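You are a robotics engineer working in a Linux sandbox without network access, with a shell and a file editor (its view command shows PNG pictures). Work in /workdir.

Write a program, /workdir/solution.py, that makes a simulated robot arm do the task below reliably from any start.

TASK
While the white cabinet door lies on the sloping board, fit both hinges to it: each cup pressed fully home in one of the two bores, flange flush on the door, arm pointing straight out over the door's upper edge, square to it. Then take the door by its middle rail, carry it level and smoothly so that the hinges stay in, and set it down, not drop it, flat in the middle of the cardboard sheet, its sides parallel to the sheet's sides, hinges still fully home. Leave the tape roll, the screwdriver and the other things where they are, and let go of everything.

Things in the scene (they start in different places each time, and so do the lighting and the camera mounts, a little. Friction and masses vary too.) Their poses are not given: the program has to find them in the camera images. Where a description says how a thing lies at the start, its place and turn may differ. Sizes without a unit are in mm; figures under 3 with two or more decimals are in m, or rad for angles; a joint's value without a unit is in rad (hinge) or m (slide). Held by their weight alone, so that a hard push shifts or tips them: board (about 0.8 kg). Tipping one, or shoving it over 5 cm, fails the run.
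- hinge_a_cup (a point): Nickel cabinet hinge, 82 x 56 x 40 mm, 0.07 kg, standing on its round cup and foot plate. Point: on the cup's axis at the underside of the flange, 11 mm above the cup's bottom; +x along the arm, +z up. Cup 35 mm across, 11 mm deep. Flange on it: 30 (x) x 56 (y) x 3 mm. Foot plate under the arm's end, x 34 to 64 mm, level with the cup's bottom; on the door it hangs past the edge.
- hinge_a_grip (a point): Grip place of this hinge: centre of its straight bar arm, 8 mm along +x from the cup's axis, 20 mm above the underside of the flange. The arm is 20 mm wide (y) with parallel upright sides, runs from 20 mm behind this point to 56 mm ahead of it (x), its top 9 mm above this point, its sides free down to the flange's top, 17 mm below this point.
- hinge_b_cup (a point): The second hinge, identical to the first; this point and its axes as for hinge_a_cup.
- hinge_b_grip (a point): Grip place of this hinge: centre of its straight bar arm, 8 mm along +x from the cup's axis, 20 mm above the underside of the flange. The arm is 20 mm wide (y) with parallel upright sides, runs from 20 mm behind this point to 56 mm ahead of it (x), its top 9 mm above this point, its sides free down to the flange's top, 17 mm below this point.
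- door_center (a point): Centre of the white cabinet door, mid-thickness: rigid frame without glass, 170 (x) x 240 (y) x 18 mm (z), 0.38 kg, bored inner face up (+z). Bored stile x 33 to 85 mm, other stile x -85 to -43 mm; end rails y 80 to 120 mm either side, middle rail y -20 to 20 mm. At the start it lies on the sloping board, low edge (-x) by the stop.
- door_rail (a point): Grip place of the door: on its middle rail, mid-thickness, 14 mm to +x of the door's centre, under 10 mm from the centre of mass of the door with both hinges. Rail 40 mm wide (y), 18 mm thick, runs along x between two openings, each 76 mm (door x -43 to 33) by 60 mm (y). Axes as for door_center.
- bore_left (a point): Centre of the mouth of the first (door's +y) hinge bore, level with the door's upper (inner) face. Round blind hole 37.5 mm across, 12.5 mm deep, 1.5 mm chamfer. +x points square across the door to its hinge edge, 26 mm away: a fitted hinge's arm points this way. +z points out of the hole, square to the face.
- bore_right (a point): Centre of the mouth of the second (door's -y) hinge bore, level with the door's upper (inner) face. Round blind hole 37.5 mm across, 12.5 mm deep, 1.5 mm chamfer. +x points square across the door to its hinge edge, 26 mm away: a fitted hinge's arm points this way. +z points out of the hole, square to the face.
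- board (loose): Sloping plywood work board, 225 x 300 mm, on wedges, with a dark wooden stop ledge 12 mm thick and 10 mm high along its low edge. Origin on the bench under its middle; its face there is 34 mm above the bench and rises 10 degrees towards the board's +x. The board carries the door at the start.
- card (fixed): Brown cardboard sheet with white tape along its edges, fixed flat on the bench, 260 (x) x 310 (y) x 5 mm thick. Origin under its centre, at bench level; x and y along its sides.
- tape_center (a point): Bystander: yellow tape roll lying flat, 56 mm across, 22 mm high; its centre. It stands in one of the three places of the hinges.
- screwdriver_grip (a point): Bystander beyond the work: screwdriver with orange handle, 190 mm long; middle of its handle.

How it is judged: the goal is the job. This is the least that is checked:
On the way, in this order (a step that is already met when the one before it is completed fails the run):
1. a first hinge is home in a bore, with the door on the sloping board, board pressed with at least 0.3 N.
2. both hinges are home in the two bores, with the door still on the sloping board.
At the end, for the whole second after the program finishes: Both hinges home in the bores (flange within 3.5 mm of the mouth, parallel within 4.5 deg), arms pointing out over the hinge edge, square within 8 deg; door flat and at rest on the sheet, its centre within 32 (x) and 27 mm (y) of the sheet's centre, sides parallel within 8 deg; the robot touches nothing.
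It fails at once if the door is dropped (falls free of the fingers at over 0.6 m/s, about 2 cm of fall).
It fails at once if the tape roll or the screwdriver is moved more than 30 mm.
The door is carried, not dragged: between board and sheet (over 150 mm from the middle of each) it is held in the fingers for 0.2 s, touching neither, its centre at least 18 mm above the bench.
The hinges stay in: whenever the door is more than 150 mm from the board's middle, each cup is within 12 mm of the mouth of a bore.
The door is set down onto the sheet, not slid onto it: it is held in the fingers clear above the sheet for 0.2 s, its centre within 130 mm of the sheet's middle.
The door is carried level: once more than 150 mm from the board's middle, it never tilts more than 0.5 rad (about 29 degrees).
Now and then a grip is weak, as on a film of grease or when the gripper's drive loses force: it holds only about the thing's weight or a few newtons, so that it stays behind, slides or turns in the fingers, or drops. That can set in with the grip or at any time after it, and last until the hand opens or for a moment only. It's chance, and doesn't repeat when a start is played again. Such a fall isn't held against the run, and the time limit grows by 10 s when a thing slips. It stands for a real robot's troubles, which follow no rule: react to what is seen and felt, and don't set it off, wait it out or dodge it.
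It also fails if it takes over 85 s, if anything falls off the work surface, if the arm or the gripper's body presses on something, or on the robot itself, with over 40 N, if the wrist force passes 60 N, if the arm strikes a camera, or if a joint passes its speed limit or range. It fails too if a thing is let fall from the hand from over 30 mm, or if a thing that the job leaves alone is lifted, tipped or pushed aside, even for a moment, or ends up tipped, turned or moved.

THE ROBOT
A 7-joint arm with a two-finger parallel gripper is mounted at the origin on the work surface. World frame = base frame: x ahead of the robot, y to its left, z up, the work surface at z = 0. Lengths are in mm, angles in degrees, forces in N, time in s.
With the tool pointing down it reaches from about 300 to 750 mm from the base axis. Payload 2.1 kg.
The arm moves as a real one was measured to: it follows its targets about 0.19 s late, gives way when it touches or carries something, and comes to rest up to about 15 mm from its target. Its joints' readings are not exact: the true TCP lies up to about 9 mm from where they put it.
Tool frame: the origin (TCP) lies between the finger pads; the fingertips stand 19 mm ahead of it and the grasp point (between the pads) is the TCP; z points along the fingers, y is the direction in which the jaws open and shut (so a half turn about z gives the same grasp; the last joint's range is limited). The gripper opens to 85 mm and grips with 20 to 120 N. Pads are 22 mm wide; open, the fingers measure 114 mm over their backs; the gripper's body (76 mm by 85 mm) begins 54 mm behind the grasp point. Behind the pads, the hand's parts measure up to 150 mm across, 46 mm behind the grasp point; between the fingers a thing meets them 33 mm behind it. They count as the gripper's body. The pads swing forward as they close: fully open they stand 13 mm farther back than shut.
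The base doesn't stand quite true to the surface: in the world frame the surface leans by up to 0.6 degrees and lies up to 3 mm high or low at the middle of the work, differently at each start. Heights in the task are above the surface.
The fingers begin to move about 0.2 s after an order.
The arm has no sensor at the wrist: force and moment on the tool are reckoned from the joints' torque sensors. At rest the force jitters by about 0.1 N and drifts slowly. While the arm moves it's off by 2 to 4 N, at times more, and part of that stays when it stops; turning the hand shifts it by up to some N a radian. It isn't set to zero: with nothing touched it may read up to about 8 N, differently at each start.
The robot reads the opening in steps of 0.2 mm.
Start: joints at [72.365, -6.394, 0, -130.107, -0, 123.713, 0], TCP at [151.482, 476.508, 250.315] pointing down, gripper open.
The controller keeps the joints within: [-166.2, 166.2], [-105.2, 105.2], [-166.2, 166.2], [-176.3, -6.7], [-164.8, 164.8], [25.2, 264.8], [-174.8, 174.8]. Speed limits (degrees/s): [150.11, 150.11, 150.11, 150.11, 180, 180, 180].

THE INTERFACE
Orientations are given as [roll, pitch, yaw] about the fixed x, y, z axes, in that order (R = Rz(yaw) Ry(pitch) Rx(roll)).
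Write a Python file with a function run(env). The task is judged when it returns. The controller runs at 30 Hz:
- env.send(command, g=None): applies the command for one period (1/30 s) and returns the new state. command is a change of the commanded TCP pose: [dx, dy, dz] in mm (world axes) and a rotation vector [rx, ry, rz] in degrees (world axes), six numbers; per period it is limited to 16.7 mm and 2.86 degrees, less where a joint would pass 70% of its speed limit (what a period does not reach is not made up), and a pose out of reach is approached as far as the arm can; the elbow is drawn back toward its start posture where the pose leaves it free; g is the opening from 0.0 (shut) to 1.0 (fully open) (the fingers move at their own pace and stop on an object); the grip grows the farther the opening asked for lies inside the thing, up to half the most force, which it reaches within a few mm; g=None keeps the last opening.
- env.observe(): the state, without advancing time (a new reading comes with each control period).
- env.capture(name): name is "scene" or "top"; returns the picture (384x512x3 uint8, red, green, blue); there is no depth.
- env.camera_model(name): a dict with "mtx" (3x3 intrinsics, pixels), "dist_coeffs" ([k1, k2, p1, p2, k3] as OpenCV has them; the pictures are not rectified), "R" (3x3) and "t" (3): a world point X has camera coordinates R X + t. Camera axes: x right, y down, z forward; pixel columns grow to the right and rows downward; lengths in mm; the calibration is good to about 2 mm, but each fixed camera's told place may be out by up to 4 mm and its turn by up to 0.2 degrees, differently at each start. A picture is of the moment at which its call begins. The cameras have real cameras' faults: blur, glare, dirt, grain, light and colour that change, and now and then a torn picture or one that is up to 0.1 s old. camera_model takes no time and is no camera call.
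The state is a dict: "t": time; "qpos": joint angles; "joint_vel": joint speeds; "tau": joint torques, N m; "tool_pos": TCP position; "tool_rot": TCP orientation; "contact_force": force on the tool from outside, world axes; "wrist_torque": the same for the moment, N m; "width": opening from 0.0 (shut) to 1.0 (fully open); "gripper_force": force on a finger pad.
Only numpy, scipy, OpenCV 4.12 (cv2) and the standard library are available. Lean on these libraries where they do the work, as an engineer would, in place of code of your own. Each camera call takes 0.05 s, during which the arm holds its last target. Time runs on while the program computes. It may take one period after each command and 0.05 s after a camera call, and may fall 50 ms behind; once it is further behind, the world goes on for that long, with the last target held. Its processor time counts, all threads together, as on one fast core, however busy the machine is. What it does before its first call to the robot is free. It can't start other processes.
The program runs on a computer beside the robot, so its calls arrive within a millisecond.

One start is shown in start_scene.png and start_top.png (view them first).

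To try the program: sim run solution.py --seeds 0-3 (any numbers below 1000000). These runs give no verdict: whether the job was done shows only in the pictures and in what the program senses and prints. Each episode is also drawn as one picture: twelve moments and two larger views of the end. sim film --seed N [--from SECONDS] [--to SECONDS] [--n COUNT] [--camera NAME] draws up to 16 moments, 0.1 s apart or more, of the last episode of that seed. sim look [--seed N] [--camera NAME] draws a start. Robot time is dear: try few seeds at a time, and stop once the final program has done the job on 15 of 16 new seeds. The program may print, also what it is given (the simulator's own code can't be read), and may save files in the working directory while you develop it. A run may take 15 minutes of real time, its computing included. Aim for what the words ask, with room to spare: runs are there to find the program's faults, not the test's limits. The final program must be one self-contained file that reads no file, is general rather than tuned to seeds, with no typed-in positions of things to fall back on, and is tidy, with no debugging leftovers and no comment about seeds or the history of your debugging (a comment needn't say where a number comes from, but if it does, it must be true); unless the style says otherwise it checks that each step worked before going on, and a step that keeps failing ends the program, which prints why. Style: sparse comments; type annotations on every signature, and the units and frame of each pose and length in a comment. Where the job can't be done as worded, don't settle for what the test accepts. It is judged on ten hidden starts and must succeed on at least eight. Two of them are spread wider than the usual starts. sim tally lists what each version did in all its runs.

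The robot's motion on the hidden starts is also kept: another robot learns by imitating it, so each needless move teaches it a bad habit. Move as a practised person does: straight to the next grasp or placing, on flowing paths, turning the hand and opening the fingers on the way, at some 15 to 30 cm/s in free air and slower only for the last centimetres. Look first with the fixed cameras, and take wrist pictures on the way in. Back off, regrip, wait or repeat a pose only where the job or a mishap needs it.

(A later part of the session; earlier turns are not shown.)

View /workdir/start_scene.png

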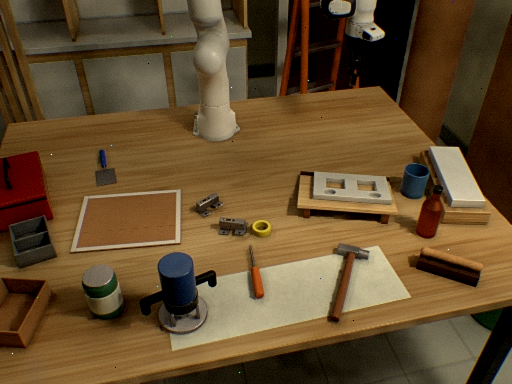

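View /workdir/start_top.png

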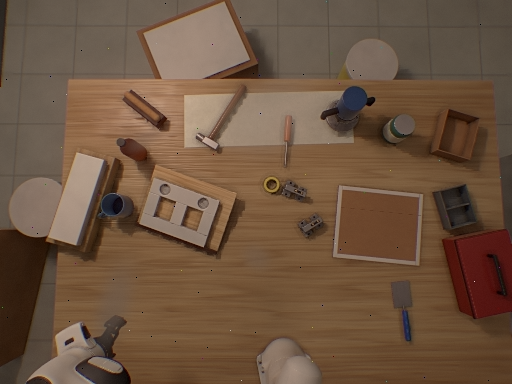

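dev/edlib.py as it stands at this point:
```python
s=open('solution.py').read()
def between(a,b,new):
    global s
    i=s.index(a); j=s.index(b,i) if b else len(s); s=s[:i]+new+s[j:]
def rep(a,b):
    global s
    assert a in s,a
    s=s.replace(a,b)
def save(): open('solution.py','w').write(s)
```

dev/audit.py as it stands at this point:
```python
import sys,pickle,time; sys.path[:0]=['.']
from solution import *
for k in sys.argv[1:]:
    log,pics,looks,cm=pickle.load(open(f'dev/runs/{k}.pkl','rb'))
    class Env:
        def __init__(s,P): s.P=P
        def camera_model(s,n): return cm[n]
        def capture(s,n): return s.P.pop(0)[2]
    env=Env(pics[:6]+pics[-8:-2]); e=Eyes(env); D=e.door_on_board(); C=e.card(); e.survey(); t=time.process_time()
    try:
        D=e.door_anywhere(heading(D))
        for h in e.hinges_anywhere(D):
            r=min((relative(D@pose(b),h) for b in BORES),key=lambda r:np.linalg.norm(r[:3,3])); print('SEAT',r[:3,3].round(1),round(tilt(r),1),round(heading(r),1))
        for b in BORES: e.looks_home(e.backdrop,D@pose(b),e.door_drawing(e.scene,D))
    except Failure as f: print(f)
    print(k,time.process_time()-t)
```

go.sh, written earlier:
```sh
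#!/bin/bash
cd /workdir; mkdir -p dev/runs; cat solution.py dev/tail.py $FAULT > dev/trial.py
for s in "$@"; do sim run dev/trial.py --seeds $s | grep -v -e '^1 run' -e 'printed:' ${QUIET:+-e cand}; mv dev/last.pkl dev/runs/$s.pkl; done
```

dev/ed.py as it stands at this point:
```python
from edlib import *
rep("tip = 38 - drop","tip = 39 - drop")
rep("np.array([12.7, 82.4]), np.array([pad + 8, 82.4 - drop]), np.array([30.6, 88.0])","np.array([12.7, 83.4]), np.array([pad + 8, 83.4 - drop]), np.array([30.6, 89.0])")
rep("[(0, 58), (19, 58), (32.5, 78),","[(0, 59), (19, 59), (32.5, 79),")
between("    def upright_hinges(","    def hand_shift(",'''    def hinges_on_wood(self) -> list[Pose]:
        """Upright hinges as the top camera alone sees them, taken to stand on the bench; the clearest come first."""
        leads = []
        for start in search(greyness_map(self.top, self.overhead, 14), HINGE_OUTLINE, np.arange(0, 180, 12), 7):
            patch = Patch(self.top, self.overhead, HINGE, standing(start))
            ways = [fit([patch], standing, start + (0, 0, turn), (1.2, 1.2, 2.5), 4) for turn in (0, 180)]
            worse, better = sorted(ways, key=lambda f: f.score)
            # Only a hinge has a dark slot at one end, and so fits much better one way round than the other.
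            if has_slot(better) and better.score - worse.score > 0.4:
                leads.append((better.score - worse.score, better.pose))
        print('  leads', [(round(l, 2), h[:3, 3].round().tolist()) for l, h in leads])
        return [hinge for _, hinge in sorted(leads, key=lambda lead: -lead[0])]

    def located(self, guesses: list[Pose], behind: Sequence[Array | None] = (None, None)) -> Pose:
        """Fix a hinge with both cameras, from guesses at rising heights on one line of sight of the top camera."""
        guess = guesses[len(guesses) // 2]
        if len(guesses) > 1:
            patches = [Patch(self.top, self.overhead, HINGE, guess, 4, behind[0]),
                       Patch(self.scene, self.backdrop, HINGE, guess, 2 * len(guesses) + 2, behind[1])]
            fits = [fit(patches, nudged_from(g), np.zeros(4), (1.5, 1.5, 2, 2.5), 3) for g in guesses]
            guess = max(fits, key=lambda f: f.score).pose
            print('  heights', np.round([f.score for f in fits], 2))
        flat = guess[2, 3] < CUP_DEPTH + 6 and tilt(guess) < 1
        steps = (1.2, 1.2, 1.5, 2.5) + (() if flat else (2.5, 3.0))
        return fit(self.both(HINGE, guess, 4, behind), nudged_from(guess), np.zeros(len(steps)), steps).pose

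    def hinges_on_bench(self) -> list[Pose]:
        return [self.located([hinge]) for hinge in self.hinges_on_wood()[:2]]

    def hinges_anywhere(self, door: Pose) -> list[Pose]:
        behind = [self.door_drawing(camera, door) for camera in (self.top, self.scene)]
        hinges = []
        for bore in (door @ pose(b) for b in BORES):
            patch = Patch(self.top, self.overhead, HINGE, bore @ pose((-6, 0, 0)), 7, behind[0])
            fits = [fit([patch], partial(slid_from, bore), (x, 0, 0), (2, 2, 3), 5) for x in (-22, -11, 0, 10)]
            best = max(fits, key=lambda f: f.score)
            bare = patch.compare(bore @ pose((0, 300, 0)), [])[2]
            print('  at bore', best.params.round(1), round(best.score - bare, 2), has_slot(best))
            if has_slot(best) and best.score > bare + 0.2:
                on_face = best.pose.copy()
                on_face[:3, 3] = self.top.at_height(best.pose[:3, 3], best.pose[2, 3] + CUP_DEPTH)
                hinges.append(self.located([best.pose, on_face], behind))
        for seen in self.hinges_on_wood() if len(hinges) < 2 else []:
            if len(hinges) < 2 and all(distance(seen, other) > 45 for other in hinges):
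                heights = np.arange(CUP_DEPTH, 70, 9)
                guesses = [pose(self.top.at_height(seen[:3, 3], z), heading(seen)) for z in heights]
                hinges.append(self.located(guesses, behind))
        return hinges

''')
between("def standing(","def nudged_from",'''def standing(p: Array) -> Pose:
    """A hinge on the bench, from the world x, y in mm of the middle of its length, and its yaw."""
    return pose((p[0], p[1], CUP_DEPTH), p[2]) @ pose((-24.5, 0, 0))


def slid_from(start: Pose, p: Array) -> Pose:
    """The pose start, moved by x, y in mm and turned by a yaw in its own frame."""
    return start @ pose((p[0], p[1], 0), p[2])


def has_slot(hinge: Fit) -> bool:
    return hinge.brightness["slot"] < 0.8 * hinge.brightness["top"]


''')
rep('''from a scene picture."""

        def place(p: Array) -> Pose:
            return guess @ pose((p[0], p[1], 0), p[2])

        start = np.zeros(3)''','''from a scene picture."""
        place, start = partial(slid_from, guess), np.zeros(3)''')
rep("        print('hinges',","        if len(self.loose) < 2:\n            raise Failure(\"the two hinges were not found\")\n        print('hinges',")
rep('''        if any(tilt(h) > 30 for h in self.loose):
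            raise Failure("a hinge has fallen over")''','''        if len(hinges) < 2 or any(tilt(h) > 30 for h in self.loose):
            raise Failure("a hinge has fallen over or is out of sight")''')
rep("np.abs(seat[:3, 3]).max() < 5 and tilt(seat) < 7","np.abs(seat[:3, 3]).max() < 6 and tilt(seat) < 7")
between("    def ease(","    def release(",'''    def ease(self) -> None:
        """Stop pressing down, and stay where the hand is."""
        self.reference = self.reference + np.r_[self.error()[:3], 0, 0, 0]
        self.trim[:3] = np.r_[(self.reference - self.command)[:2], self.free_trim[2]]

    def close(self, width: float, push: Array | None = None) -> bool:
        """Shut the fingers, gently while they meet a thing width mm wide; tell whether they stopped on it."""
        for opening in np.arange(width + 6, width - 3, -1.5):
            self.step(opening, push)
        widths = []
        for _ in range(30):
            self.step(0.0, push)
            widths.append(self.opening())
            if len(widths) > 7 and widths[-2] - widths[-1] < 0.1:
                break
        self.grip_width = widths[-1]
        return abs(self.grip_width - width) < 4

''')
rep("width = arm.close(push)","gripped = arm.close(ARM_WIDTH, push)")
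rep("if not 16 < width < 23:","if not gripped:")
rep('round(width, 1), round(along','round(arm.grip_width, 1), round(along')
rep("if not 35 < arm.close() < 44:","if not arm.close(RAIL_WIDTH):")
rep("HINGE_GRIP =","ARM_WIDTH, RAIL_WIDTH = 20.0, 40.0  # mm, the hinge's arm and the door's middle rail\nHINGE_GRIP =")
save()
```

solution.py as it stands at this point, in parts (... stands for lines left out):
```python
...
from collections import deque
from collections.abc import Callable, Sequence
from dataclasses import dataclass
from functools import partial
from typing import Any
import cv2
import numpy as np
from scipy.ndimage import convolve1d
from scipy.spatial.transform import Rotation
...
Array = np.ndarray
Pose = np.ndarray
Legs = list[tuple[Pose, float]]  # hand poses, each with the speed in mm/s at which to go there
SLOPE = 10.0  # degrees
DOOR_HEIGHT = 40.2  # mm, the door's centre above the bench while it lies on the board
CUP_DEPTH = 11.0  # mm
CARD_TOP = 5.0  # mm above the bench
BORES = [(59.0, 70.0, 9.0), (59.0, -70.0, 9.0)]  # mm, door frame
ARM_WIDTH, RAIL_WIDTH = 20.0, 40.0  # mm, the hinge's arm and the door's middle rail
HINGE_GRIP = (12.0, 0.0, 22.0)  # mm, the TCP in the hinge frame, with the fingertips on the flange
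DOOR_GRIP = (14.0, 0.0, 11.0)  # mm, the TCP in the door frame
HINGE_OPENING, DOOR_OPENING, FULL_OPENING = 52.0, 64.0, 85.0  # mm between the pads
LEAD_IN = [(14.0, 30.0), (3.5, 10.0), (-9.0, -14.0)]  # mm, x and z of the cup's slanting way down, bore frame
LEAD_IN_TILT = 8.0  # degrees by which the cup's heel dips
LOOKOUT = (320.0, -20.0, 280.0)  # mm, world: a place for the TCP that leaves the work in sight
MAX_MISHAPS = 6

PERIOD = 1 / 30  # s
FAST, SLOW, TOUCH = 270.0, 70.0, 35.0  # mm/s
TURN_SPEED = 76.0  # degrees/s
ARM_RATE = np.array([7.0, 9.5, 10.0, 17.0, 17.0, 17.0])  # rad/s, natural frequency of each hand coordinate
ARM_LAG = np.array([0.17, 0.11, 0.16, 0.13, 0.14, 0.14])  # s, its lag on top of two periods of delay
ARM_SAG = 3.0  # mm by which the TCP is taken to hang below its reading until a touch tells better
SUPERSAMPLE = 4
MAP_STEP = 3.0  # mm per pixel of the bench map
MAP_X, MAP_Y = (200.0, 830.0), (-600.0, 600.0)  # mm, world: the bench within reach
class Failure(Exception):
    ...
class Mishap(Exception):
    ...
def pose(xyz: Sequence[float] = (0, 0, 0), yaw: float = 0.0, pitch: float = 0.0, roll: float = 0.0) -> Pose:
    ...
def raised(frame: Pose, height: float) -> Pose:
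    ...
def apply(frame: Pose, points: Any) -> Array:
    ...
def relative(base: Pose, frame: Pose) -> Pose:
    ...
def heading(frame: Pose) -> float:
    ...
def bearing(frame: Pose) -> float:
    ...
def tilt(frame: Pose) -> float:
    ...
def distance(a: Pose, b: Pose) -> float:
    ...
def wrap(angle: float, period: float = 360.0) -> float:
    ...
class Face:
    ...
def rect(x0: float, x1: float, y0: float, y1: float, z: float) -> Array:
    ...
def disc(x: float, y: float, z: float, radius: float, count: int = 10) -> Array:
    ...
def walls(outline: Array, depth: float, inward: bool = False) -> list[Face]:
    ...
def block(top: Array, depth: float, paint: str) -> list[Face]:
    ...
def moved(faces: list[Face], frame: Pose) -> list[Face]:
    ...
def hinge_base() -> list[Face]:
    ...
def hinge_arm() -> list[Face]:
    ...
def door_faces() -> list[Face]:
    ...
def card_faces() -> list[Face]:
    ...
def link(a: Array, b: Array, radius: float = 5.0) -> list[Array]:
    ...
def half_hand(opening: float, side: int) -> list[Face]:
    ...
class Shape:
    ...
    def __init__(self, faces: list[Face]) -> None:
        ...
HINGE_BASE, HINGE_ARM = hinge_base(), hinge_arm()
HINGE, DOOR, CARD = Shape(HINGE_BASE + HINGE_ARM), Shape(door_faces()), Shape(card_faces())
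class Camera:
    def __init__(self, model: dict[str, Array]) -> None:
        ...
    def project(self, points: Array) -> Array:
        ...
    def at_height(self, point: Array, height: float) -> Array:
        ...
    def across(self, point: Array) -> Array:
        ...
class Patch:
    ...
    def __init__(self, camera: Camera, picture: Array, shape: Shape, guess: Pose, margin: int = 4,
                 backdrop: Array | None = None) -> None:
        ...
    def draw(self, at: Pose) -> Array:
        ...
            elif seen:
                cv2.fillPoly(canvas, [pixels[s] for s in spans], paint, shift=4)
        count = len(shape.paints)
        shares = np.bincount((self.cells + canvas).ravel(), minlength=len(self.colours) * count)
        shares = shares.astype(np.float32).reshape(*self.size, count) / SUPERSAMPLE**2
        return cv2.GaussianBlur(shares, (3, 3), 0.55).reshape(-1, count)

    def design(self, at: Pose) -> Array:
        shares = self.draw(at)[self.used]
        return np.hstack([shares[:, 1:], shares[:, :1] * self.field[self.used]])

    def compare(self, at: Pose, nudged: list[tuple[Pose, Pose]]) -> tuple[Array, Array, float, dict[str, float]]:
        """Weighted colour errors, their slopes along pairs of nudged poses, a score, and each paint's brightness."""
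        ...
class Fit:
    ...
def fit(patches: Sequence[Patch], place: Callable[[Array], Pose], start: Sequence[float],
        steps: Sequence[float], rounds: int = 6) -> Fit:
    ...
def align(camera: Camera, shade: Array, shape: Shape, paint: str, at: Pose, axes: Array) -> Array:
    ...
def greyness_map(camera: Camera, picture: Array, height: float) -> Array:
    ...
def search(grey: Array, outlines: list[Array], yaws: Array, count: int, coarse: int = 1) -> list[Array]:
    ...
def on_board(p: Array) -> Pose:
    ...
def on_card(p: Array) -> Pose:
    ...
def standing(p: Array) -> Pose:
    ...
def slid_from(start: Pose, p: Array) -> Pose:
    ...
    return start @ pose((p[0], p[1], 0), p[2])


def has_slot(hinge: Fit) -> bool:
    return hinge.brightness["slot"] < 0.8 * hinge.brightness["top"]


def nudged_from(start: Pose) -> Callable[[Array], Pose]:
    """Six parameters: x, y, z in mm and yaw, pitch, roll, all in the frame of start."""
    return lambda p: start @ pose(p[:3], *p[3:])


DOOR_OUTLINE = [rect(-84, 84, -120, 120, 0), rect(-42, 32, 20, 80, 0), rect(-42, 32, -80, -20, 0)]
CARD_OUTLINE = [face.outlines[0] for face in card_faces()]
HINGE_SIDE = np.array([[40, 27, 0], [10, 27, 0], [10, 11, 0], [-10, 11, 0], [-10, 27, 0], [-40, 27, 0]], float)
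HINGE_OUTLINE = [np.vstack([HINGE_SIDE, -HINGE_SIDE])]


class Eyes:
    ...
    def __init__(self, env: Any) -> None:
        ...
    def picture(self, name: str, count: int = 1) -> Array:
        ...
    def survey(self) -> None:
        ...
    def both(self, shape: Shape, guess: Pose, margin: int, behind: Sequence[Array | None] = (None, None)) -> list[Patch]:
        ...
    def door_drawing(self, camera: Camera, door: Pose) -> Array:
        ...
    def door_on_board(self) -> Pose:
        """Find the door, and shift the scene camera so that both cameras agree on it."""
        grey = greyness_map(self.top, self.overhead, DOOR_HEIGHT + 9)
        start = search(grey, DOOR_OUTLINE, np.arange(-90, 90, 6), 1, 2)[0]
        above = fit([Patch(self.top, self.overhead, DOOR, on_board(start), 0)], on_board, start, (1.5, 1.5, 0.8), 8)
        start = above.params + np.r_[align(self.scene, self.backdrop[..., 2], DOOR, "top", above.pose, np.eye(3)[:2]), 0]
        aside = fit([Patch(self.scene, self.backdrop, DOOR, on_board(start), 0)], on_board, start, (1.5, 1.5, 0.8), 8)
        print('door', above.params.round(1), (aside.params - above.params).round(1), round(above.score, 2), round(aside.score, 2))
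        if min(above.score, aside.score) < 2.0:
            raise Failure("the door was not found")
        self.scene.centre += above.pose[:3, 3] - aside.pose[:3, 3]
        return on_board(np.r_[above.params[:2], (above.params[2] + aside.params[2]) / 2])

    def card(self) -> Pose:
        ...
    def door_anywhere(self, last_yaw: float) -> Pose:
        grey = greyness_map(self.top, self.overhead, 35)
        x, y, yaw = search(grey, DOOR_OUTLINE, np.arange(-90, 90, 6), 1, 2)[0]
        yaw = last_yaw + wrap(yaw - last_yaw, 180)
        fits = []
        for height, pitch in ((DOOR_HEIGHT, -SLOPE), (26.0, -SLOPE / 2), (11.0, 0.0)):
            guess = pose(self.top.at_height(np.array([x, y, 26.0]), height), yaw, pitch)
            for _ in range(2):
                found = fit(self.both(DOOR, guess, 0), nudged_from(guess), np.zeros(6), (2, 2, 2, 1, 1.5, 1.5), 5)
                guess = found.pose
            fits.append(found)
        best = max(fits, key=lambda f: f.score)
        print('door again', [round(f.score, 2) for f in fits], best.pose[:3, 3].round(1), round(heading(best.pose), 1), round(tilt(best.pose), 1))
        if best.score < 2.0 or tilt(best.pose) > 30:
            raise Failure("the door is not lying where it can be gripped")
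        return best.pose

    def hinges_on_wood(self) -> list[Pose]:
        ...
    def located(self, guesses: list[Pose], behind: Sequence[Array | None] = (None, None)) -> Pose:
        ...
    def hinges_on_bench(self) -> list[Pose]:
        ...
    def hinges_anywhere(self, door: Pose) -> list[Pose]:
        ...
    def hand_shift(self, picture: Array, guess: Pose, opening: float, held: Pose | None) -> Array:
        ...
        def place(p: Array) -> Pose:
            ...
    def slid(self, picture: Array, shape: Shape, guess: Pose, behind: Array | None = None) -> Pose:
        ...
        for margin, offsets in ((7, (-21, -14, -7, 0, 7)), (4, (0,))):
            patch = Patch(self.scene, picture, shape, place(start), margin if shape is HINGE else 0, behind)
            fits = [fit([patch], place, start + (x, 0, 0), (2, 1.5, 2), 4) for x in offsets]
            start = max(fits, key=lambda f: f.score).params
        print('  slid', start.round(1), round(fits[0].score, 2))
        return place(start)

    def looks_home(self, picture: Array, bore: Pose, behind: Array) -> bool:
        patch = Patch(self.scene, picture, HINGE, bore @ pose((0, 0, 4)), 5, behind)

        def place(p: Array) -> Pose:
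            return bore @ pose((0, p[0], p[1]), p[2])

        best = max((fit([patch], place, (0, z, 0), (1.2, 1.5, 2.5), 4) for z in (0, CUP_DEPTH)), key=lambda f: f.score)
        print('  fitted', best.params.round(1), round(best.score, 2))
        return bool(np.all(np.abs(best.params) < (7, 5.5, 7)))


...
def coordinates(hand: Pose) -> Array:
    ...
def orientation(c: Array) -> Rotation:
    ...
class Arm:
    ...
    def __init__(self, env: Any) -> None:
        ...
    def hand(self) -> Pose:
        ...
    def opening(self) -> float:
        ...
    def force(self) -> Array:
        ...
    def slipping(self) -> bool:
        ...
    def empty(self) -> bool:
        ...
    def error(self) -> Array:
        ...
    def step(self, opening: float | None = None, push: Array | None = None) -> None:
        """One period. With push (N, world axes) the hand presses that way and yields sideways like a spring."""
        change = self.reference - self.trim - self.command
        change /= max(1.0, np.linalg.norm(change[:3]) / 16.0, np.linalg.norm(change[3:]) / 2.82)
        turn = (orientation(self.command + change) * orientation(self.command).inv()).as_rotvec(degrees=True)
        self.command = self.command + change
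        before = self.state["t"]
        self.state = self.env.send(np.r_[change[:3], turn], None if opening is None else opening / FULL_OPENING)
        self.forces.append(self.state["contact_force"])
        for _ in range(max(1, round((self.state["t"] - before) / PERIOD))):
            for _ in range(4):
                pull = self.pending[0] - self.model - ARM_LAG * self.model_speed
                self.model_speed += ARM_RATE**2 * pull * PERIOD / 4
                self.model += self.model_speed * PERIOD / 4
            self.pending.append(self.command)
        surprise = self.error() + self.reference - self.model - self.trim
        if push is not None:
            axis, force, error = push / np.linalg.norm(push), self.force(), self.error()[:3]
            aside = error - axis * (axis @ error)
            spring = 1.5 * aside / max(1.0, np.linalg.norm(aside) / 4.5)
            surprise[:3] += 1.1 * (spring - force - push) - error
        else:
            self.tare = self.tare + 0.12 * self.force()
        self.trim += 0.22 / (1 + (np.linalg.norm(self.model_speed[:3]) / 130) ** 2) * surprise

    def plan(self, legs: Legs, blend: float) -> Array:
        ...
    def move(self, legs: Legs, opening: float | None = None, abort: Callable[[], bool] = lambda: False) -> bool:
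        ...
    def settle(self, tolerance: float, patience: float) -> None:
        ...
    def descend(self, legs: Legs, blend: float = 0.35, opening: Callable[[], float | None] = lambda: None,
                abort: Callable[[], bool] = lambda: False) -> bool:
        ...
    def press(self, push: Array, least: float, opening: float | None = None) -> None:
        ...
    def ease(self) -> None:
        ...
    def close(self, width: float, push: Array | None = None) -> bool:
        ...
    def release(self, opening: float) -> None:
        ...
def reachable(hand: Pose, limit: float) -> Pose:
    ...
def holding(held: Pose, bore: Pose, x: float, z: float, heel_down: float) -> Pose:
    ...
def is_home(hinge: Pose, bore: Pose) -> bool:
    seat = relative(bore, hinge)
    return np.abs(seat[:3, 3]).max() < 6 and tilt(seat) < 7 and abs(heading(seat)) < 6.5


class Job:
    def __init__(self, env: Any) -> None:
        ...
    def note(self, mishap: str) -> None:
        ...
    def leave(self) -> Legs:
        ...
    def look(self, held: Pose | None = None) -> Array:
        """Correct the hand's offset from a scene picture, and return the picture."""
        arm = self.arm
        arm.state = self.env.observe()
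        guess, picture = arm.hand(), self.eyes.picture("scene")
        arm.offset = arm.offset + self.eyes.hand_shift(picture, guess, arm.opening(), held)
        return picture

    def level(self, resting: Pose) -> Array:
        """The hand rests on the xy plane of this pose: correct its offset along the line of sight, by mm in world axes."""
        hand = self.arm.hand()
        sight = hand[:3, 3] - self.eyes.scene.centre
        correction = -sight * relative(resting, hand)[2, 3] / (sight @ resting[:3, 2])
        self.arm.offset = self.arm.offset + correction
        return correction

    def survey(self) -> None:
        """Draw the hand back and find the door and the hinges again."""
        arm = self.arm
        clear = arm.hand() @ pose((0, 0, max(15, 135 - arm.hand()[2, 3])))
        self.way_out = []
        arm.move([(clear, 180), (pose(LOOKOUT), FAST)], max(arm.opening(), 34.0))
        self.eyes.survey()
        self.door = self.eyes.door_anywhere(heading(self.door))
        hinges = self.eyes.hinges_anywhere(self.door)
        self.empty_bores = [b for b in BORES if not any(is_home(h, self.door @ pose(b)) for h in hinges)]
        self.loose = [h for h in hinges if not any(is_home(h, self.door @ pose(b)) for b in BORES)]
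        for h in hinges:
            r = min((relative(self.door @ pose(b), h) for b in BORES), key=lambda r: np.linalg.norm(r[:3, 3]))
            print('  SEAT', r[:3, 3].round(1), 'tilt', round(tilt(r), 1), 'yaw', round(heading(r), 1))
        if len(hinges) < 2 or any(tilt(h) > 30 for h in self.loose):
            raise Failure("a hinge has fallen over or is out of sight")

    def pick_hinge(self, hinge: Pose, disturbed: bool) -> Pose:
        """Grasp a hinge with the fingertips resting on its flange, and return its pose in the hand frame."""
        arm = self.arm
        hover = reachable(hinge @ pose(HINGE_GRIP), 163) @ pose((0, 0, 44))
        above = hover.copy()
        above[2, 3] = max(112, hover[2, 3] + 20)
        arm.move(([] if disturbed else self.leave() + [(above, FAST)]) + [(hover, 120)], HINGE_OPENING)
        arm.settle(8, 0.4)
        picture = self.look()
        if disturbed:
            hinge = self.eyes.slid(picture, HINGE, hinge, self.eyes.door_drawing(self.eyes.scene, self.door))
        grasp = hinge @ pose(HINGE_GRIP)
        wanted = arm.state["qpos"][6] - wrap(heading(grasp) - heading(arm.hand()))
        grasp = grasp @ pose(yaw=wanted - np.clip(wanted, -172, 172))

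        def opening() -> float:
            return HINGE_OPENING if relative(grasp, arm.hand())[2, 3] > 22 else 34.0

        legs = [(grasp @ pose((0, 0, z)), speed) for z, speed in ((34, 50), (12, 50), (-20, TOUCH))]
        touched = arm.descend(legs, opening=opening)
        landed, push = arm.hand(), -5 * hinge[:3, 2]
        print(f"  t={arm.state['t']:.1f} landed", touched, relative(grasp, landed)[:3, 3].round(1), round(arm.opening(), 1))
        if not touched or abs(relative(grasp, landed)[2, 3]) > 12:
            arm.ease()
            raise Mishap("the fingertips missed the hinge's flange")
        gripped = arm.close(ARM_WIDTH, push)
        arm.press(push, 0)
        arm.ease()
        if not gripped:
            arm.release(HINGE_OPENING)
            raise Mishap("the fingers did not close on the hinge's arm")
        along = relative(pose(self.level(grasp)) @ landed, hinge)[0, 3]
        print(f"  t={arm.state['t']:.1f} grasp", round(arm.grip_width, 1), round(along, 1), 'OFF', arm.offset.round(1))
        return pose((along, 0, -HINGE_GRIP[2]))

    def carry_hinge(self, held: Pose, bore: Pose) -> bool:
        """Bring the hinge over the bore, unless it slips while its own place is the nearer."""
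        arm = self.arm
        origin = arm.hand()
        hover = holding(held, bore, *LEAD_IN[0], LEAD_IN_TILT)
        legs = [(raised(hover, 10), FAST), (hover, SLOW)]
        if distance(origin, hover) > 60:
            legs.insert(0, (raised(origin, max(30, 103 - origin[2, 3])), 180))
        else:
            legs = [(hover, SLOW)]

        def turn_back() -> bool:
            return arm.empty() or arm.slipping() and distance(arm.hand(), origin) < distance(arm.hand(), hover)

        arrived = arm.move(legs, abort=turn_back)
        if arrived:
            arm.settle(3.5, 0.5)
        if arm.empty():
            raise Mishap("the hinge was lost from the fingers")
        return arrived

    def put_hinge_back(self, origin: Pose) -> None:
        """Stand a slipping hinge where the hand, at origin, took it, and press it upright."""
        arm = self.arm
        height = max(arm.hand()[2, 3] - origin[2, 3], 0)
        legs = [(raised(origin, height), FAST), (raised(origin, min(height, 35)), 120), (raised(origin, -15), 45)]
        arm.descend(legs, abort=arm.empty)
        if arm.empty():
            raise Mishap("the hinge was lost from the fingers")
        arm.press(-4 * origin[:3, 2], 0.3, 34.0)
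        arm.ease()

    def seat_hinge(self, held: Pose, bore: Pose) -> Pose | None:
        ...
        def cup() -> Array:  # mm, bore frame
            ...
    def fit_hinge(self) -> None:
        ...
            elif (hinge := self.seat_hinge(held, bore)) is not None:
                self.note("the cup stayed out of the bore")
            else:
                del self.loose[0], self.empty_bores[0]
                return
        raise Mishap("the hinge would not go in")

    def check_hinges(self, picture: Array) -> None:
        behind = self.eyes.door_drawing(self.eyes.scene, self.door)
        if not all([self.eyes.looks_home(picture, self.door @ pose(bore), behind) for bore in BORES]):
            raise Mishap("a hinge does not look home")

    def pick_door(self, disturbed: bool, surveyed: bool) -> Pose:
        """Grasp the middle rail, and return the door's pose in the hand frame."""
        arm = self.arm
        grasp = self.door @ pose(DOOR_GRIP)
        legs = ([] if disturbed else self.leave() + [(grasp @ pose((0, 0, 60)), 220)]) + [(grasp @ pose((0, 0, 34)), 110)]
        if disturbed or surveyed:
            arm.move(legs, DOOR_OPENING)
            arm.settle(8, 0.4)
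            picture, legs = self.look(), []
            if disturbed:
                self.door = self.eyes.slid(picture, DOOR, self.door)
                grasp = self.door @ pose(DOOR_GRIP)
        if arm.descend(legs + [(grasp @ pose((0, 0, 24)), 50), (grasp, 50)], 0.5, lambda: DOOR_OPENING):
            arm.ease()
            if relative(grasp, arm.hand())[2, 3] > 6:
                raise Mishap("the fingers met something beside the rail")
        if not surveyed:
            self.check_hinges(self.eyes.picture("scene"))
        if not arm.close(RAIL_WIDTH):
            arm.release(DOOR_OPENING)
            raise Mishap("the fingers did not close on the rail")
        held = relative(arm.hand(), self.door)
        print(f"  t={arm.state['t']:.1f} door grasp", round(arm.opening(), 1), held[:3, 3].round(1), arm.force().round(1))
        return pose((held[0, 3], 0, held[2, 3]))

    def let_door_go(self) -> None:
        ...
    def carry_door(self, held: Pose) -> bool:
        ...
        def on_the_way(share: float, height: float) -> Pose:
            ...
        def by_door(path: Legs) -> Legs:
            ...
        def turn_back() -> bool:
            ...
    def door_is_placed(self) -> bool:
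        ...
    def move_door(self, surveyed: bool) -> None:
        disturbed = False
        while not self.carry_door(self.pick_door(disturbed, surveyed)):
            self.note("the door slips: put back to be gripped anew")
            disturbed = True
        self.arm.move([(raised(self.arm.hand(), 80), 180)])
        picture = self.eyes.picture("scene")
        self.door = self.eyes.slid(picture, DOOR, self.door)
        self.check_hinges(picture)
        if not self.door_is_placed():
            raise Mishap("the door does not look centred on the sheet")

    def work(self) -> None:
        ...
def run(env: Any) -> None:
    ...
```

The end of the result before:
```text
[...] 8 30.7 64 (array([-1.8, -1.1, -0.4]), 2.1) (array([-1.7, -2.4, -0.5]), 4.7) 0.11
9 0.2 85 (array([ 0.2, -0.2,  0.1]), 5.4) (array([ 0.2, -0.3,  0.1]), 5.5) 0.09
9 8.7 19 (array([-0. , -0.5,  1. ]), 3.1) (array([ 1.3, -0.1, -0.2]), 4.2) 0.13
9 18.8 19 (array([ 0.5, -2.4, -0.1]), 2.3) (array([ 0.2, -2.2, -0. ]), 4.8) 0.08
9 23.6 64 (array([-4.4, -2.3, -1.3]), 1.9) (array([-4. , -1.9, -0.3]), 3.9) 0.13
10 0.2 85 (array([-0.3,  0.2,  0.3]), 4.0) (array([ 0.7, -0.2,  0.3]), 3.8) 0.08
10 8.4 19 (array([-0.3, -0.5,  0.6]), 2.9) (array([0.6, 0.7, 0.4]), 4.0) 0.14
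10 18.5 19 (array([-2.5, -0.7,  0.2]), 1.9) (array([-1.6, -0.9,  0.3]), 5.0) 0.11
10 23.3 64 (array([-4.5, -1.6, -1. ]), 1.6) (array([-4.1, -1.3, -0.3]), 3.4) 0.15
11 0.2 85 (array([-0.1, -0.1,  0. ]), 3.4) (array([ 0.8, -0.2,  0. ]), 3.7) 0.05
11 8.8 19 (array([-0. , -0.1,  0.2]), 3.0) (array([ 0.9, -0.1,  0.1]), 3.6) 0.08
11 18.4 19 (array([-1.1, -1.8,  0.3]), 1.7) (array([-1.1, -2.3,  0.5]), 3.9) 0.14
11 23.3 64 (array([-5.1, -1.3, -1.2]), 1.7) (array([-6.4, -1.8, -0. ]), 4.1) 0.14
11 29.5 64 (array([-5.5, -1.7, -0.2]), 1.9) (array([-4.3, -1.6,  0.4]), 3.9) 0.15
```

```bash
cd /workdir; cat > dev/ed.py <<'E'
from edlib import *
rep("[(14.0, 30.0), (3.5, 10.0), (-9.0, -14.0)]","[(11.0, 30.0), (2.0, 10.0), (-5.0, -14.0)]")
rep("np.linalg.norm(aside) / 4.5","np.linalg.norm(aside) / 3.5")
rep("""self.free_trim[2]]
""","""self.free_trim[2]]
        self.model[2] = self.reference[2] - self.trim[2]
        self.pending.extend([self.reference - self.trim] * 2)
""")
rep("    def design(self",'''    def hide(self, points: Array) -> None:
        """Ignore the pixels behind a convex solid, given by world points in mm."""
        hull = cv2.convexHull(np.rint(self.camera.project(points) - self.corner).astype(np.int32))
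        mask = cv2.fillConvexPoly(np.zeros(self.size, np.uint8), hull, 1)
        self.used &= cv2.dilate(mask, np.ones((3, 3))).ravel() == 0

    def design(self''')
between("    def located(","    def hinges_on_bench(",'''    def best_of(self, guesses: list[Pose], steps: Sequence[float], behind: Sequence[Array | None]) -> tuple[int, Pose]:
        """Fit a hinge in both pictures from guesses at rising heights; return the best one's index and its fit."""
        middle = guesses[len(guesses) // 2]
        patches = [Patch(self.top, self.overhead, HINGE, middle, 4, behind[0]),
                   Patch(self.scene, self.backdrop, HINGE, middle, 2 * len(guesses) + 2, behind[1])]
        fits = [fit(patches, partial(nudged, guess), np.zeros(len(steps)), steps, 5) for guess in guesses]
        print('  heights', np.round([f.score for f in fits], 2))
        best = int(np.argmax([f.score for f in fits]))
        return best, fits[best].pose

''')
rep("[self.located([hinge]) for hinge in self.hinges_on_wood()[:2]]","[self.best_of([hinge], (1.2, 1.2, 2.5, 1.5), (None, None))[1] for hinge in self.hinges_on_wood()[:2]]")
rep("tuple[int, Pose]:\n        \"\"\"Fit a hinge in both pictures from guesses at rising heights; return the best one's index and its fit.","Pose:\n        \"\"\"The best fit of a hinge to both pictures, from guesses at rising heights.")
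rep("""        best = int(np.argmax([f.score for f in fits]))
        return best, fits[best].pose""","        return max(fits, key=lambda f: f.score).pose")
rep("(None, None))[1] for","(None, None)) for")
between("                on_face = best.pose.copy()","        for seen in self.hinges_on_wood() if",'''                guesses = []
                for lift, pitch in ((0.0, 0.0), (6.0, -12.0), (CUP_DEPTH, 0.0)):  # home, heel in, on the face
                    guesses.append(best.pose @ pose(pitch=pitch))
                    guesses[-1][:3, 3] = self.top.at_height(best.pose[:3, 3], best.pose[2, 3] + lift)
                hinges.append(self.best_of(guesses, (1.2, 1.2, 2.5), behind))
''')
rep("                hinges.append(self.located(guesses, behind))","""                hinge = self.best_of(guesses, (1.5, 1.5, 2.5, 2.0), behind)
                if hinge[2, 3] > CUP_DEPTH + 7:  # not on the bench, so it may lean
                    hinge = self.best_of([hinge], (1.2, 1.2, 2.5, 1.5, 2.5, 3.0), behind)
                hinges.append(hinge)""")
between("def slid_from(","def has_slot",'''def nudged(start: Pose, p: Array) -> Pose:
    """The pose start, moved in its own frame by as many of x, y, yaw, z, pitch, roll as p holds (mm, degrees)."""
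    x, y, yaw, z, pitch, roll = np.r_[p, np.zeros(6 - len(p))]
    return start @ pose((x, y, z), yaw, pitch, roll)


''')
between("def nudged_from(","DOOR_OUTLINE","")
rep("partial(slid_from,","partial(nudged,")
rep("nudged_from(guess), np.zeros(6), (2, 2, 2, 1, 1.5, 1.5), 5)","partial(nudged, guess), np.zeros(6), (2, 2, 1, 2, 1.5, 1.5), 5)")
between("    def slid(","    def looks_home(",'''    def hinge_slid(self, picture: Array, guess: Pose, behind: Array) -> Pose:
        """From a scene picture: a hinge that may have slid and turned on its own xy plane."""
        patch = Patch(self.scene, picture, HINGE, guess @ pose((-6, 0, 0)), 7, behind)
        fits = [fit([patch], partial(nudged, guess), (x, 0, 0), (2, 1.5, 2), 5) for x in (-21, -14, -7, 0, 7)]
        print('  hinge slid', [(f.params.round(1).tolist(), round(f.score, 2)) for f in fits])
        return max(fits, key=lambda f: f.score).pose

    def door_slid(self, picture: Array, guess: Pose, hand: Pose, opening: float, reach: float = 0.0) -> Pose:
        """From a scene picture: the door, which may have slid on its own xy plane, by about reach mm if given."""
        patch = Patch(self.scene, picture, DOOR, guess, 0)
        patch.hide(apply(hand, Shape(half_hand(opening, 1) + half_hand(opening, -1)).points))
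        for bore in BORES:
            patch.hide(apply(guess @ pose(bore), HINGE.points))
        fits = [fit([patch], partial(nudged, guess), (x, 0, 0), (2, 1.5, 1), 5) for x in {-reach, 0.0, reach}]
        best = max(fits, key=lambda f: f.score)
        print('  door slid', best.params.round(1), round(best.score, 2))
        return best.pose

''')
rep("self.eyes.slid(picture, HINGE, hinge, self","self.eyes.hinge_slid(picture, hinge, self")
rep("self.door = self.eyes.slid(picture, DOOR, self.door)","self.refind_door(picture, 9.0)")
rep("    def level(self",'''    def refind_door(self, picture: Array, reach: float = 0.0) -> None:
        self.door = self.eyes.door_slid(picture, self.door, self.arm.hand(), self.arm.opening(), reach)

    def level(self''')
between("    def pick_hinge(","        arm = self.arm\n        hover",'''    def reach_hinge(self, hinge: Pose, disturbed: bool) -> Pose:
        """Lower the fingertips onto a hinge's flange, astride its arm, and return the hinge's pose."""
''')
between("        touched = arm.descend(legs, opening=opening)","    def carry_hinge(",'''        touched = arm.descend(legs, opening=opening)
        print(f"  t={arm.state['t']:.1f} landed", touched, relative(grasp, arm.hand())[:3, 3].round(1), round(arm.opening(), 1))
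        if not touched or abs(relative(grasp, arm.hand())[2, 3]) > 12:
            arm.ease()
            raise Mishap("the fingertips missed the hinge's flange")
        return hinge

    def grip_hinge(self, hinge: Pose) -> Pose:
        """Close on the hinge with the fingertips resting on its flange, and return its pose in the hand frame."""
        arm = self.arm
        landed, push = arm.hand(), -4.5 * hinge[:3, 2]
        gripped = arm.close(ARM_WIDTH, push)
        arm.press(push, 0)
        arm.ease()
        if not gripped:
            arm.release(HINGE_OPENING)
            raise Mishap("the fingers did not close on the hinge's arm")
        along = relative(pose(self.level(hinge @ pose(HINGE_GRIP))) @ landed, hinge)[0, 3]
        print(f"  t={arm.state['t']:.1f} grasp", round(arm.grip_width, 1), round(along, 1), 'OFF', arm.offset.round(1))
        return pose((along, 0, -HINGE_GRIP[2]))

''')
between("    def put_hinge_back(","    def check_hinges(",'''    def put_hinge_back(self, origin: Pose) -> bool:
        """Stand a slipping hinge where the hand, at origin, took it, and let go. Tell whether it had been lifted."""
        arm = self.arm
        if arm.reference[2] + arm.offset[2] - origin[2, 3] < 8:
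            arm.reference = coordinates(origin) - np.r_[arm.offset, 0, 0, 0]
            arm.release(28.0)
            return False
        height = max(arm.hand()[2, 3] - origin[2, 3], 10)
        legs = [(raised(origin, height), FAST), (raised(origin, min(height, 35)), 120), (raised(origin, -15), 45)]
        arm.descend(legs, abort=arm.empty)
        if arm.empty():
            raise Mishap("the hinge was lost from the fingers")
        arm.press(-4 * origin[:3, 2], 0.3, LOOSE_OPENING)
        arm.ease()
        return True

    def seat_hinge(self, held: Pose, bore: Pose) -> Pose | None:
        """Slide the cup heel first into the bore and press it home. If it stays out, return where it now stands."""
        arm, push = self.arm, -7 * bore[:3, 2]
        hand_at = partial(holding, held, bore)

        def cup() -> Array:  # mm, bore frame
            return relative(bore, arm.hand() @ held)[:3, 3]

        self.look(held)
        touched = arm.descend([(hand_at(x, z, LEAD_IN_TILT), TOUCH) for x, z in LEAD_IN[1:]], abort=arm.empty)
        print(f"  t={arm.state['t']:.1f} touch", touched, cup().round(1), arm.force().round(1), 'OFF', arm.offset.round(1))
        if arm.empty():
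            raise Mishap("the hinge was lost from the fingers")
        depth = cup()[2] - arm.error()[:3] @ bore[:3, 2]
        # An early touch means that the hinge has turned in the fingers, so that its heel no longer leads.
        if 7 < cup()[2] < 15.5:
            slide = arm.plan([(hand_at(-9, depth, LEAD_IN_TILT), 12)], 0.2)
            for arm.reference in [*slide, *[slide[-1]] * 25]:
                arm.step(push=push)
                if cup()[2] < 7:
                    break
        print(f"  t={arm.state['t']:.1f} slid", cup().round(1), arm.force().round(1))
        for arm.reference in arm.plan([(hand_at(cup()[0], depth, 0), 14)], 0.25):
            arm.step(push=push)
        arm.press(push, 0.1)
        print(f"  t={arm.state['t']:.1f} straight", cup().round(1), arm.force().round(1))
        if cup()[2] > 2.5:
            # With the grip loosened, the fingertips press the flange flat whatever the hinge did in the fingers.
            arm.press(0.6 * push, 0.4, LOOSE_OPENING)
        arm.ease()
        x, y, z = cup()
        print(f"  t={arm.state['t']:.1f} HOME", cup().round(1), arm.force().round(1))
        if abs(z) < 3.5:
            self.level(hand_at(0, 0, 0))
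        arm.step(HINGE_OPENING)
        self.refind_door(self.eyes.picture("scene"))
        if abs(z) < 3.5:
            self.way_out = [(arm.hand() @ pose((0, 0, 54)), 180)]
            return None
        if abs(z - CUP_DEPTH) > 3.5:
            raise Mishap("the hinge is neither in the bore nor flat on the door")
        return bore @ pose((x, y, CUP_DEPTH))

    def fit_hinge(self) -> None:
        arm = self.arm
        self.loose.sort(key=lambda h: distance(h, arm.hand()))
        # The far bore comes first, so that the other hinge need not pass over this one.
        self.empty_bores.sort(key=lambda b: -distance(self.door @ pose(b), self.loose[-1]))
        hinge = self.reach_hinge(self.loose[0], disturbed=False)
        while True:
            held, bore = self.grip_hinge(hinge), self.door @ pose(self.empty_bores[0])
            origin = arm.hand()
            if not self.carry_hinge(held, bore):
                self.note("the hinge slips: gripping it anew")
                hinge = origin @ held
                if self.put_hinge_back(origin):
                    hinge = self.reach_hinge(hinge, disturbed=True)
            elif (stray := self.seat_hinge(held, bore)) is not None:
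                self.note("the cup stayed out of the bore")
                hinge = self.reach_hinge(stray, disturbed=True)
            else:
                del self.loose[0], self.empty_bores[0]
                return

''')
rep("HINGE_OPENING, DOOR_OPENING, FULL_OPENING = 52.0, 64.0, 85.0","LOOSE_OPENING, HINGE_OPENING, DOOR_OPENING, FULL_OPENING = 23.0, 52.0, 64.0, 85.0")
rep("np.abs(seat[:3, 3]).max() < 6 and tilt(seat) < 7 and","np.abs(seat[:2, 3]).max() < 7 and abs(seat[2, 3]) < 4 and tilt(seat) < 5 and")
save()
E
python dev/ed.py; OPENBLAS_NUM_THREADS=1 python dev/audit.py 4 6 7 8 9 10 11| grep -e SEAT -e heights -e Err;  dev/go.sh 8 12 13 | grep -v -e leads -e drawn -e card -e heights -e 'at bore' -e 'door again'
```

```text
  heights [4.06 2.99 3.09]
  heights [3.06 2.89 2.94]
SEAT [-0.9  0.1  0. ] 0.0 0.9
SEAT [-0.9 -2.2 -0. ] 0.0 3.1
  heights [3.35 2.68 2.81]
  heights [2.93 2.81 2.84]
SEAT [ 0.9 -1.9  0. ] 0.0 -2.6
SEAT [-0.3 -3.9 -0. ] 0.0 0.7
  heights [3.69 2.95 2.97]
  heights [3.54 2.88 2.92]
SEAT [ 0.  -2.9  0. ] 0.0 -0.8
SEAT [-0.9 -2.5  0. ] 0.0 3.9
  heights [3.58 3.01 2.98]
  heights [3.72 3.23 3.3 ]
SEAT [ 2.6 -0.9  0. ] 0.0 1.6
SEAT [-1.3  0.8  0. ] 0.0 2.3
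  heights [3.57 3.21 3.09]
  heights [3.63 3.26 3.24]
SEAT [ 0.6 -1.7  0. ] 0.0 -0.3
SEAT [ 0.5 -2.5  0. ] 0.0 3.2
  heights [3.88 3.36 3.31]
  heights [3.87 3.34 3.23]
SEAT [-0.3 -1.3  0. ] 0.0 0.6
SEAT [-0.2 -3.   0. ] 0.0 1.5
  heights [3.23 2.68 2.67]
  heights [3.64 2.82 2.94]
SEAT [ 1.3 -0.9 -0. ] 0.0 -0.1
SEAT [-2.8 -0.9  0. ] 0.0 3.0
seed 8: ran (37.02 s, 1.68 s of it while the program computed)
  peaks (forces smoothed over 0.04 s; joint_speed as a share of its limit): {'wrist_N': 9.55, 'joint_speed': 0.66}
    door [444.6 281.8  -2.9] [10.2 -1.8 -0.2] 4.3 5.59
    hinges [([562.4, 65.7, 12.6], -129), ([710.3, -73.5, 11.7], 148)]
      hand [4.9 2. ] 3.5
      t=6.0 landed True [ 1.3 -0.9 -2.2] 34.0
      t=6.5 grasp 18.9 -12.7 OFF [ 0.1  5.1 -1.3]
      hand [-2.9  0.7] 4.59
      t=11.1 touch True [0.  0.6 3.3] [-1.9 -0.2  6.7] OFF [-2.   2.9 -1.1]
      t=11.1 slid [0.  0.6 3.3] [-1.9 -0.2  6.7]
      t=11.9 straight [0.2 0.6 1.3] [-3.  -0.8  6.5]
      t=11.9 HOME [0.2 0.6 1.3] [-3.  -0.8  6.5]
      door slid [ 0.  -0.5  0.5] 5.37
      hand [ 4.1 -1.1] 3.94
      t=16.6 landed True [ 0.2  0.1 -1.8] 34.0
      t=17.1 grasp 18.9 -11.7 OFF [-2.   7.9 -2.7]
      hand [-3.7 -0.2] 5.13
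      t=21.8 touch True [2.4 0.8 9.9] [-1.  -0.3  3.2] OFF [-3.1  4.4 -2.8]
      t=22.8 slid [-4.1  1.3  6.7] [ 0.7  1.3 -0.3]
      t=23.7 straight [-5.5 -0.7  0.4] [-4.5 -0.9  6.2]
      t=23.7 HOME [-5.5 -0.7  0.4] [-4.5 -0.9  6.2]
      door slid [-3.2 -3.1 -1.5] 4.98
      fitted [ 2.5  0.8 -0.6] 3.7
      fitted [4.1 1.  0.6] 3.66
      t=26.4 door grasp 38.2 [-15.5  -2.8 -12. ] [ 0.7 -0.1 -0.4]
      t=30.8 down [-2.6 -2.6  1.6] [-0.9  0.3  4.4]
      door slid [-1.   1.8 -0.6] 5.01
      fitted [-0.6  0.8  1.2] 4.47
      fitted [0.1 1.2 2.6] 3.95
      PLACED [-1.   1.8  9. ] -0.6 0.0
      PLACED [-1.   1.8  9. ] -0.6 0.0
    Done: both hinges are home and the door lies on the sheet.
    END t=32.3
      SEAT [ 1.6 -0.3  0. ] tilt 0.0 yaw 1.5
      SEAT [-1.4  0.5 -0. ] tilt 0.0 yaw 2.3
      PLACED [ 2.2  0.2 11.3] -0.1 2.1
seed 12: ran (36.49 s, 2.12 s of it while the program computed)
  peaks (forces smoothed over 0.04 s; joint_speed as a share of its limit): {'wrist_N': 14.05, 'joint_speed': 0.57}
    door [398.6 207.7 -30. ] [10.2 -4.1 -0.3] 4.51 4.0
    hinges [([628.3, 16.3, 13.8], 150), ([517.6, -20.1, 14.0], -75)]
      hand [8.6 2.1] 3.45
      t=6.0 landed True [-1.  -2.  -2.3] 34.0
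      t=6.5 grasp 18.9 -11.4 OFF [-0.1  8.7 -1.4]
      hand [-3.4  0.3] 4.86
      t=9.7 touch True [ 4.9 -3.6 16.9] [-0.6  0.   4.4] OFF [-1.7  5.7 -1.3]
      t=9.7 slid [ 4.9 -3.6 16.9] [-0.6  0.   4.4]
      t=10.5 straight [2.3 0.  6.2] [-5.1  1.2  4.5]
      t=11.1 HOME [6.  1.7 0.9] [-5.4 -0.2  5.7]
      door slid [ 1.2 -0.2  0.1] 3.72
      hand [3.5 0.3] 3.13
      t=16.2 landed True [-0.2 -0.3 -1.3] 34.0
      t=16.7 grasp 18.9 -11.8 OFF [-2.8  9.8 -2.4]
      hand [-3.1 -0.5] 4.94
      t=21.6 touch True [2.3 0.3 9.7] [-4.5 -1.1  7.4] OFF [-3.   6.6 -2.6]
      t=22.8 slid [-7.4 -2.   6.5] [ 1.3  0.1 -0.6]
      t=23.5 straight [-7.   0.3  0.2] [-2.9 -1.   7.3]
      t=23.5 HOME [-7.   0.3  0.2] [-2.9 -1.   7.3]
      door slid [-0.5 -1.4 -0.2] 3.1
      fitted [1.6 2.7 3.2] 3.55
      fitted [ 4.2  3.6 -0.9] 4.48
      t=26.2 door grasp 38.2 [-14.7  -1.5 -11.9] [0.2 0.4 0.4]
      t=30.2 down [-4.1 -1.9  4.9] [-0.3  1.   3.5]
      door slid [-7.   2.9  0.1] 4.57
      fitted [-1.7  0.1  3.9] 3.47
      fitted [-1.   1.7  1.1] 3.36
      PLACED [-7.   2.9  9. ] 0.1 0.0
      PLACED [-7.   2.9  9. ] 0.1 0.0
    Done: both hinges are home and the door lies on the sheet.
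    END t=31.6
      SEAT [ 1.1 -1.5  0. ] tilt 0.0 yaw 3.6
      SEAT [-2.  -1.5  0. ] tilt 0.0 yaw 1.0
      PLACED [-2.9  3.2 12.6] -0.0 1.2
seed 13: ran (36.71 s, 2.01 s of it while the program computed)
  peaks (forces smoothed over 0.04 s; joint_speed as a share of its limit): {'wrist_N': 12.3, 'joint_speed': 0.64}
    door [529.1 260.  -12. ] [-1.4 -2.1  0.2] 4.38 5.48
    hinges [([440.0, -46.6, 10.7], 107), ([639.7, -21.2, 10.0], -179)]
      hand [ 6.7 -0.4] 3.47
      t=5.6 landed True [ 0.9  2.4 -1. ] 34.0
      t=6.1 grasp 18.9 -13.1 OFF [ 0.9  6.7 -3.6]
      hand [-0.8  0.5] 4.62
      t=10.4 touch True [-0.8 -2.9 12.6] [-1.5  0.2  3.8] OFF [-0.   6.3 -3.4]
      t=10.6 slid [-1.6 -0.6  6.1] [ 1.3 -0.5  0. ]
      t=11.3 straight [-0.4 -0.5  0.7] [-3.4  0.9  5.1]
      t=11.3 HOME [-0.4 -0.5  0.7] [-3.4  0.9  5.1]
      door slid [ 0.5 -1.1  0.7] 3.57
      hand [ 2.4 -0.9] 3.62
      t=16.1 landed True [ 0.4 -0.9 -1. ] 34.0
      t=16.6 grasp 18.9 -12.5 OFF [-0.   9.1 -4.9]
      hand [-1.7  0.7] 5.09
      t=21.4 touch True [2.3 0.4 8.9] [-0.7  0.9  3.6] OFF [-1.4  7.7 -4.7]
      t=22.3 slid [-4.   1.6  6.8] [1.8 0.8 3.9]
      t=23.2 straight [-3.8  0.8 -1.1] [-4.   0.3  4.4]
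      t=23.2 HOME [-3.8  0.8 -1.1] [-4.   0.3  4.4]
      door slid [-1.5  0.1 -0.5] 5.11
      fitted [ 0.1  1.3 -0.7] 4.54
      fitted [-0.1  0.7  1.7] 3.81
      t=25.9 door grasp 38.2 [-15.3  -1.8 -12. ] [-0.3 -0.4 -0. ]
      t=30.1 down [-2.4  1.1  0.9] [-0.4  0.9  3.1]
      door slid [ 3.8  4.7 -0.2] 3.54
      fitted [-1.6  0.6 -0. ] 3.58
      fitted [-2.  -0.2  2.4] 3.84
      PLACED [3.8 4.7 9. ] -0.2 0.0
      PLACED [3.8 4.7 9. ] -0.2 0.0
    Done: both hinges are home and the door lies on the sheet.
    END t=31.6
      SEAT [-0.2 -1.3  0. ] tilt 0.0 yaw 0.7
      SEAT [ 0.8 -1.9  0. ] tilt 0.0 yaw 3.1
      PLACED [2.7 3.6 8.6] -0.2 0.2
```

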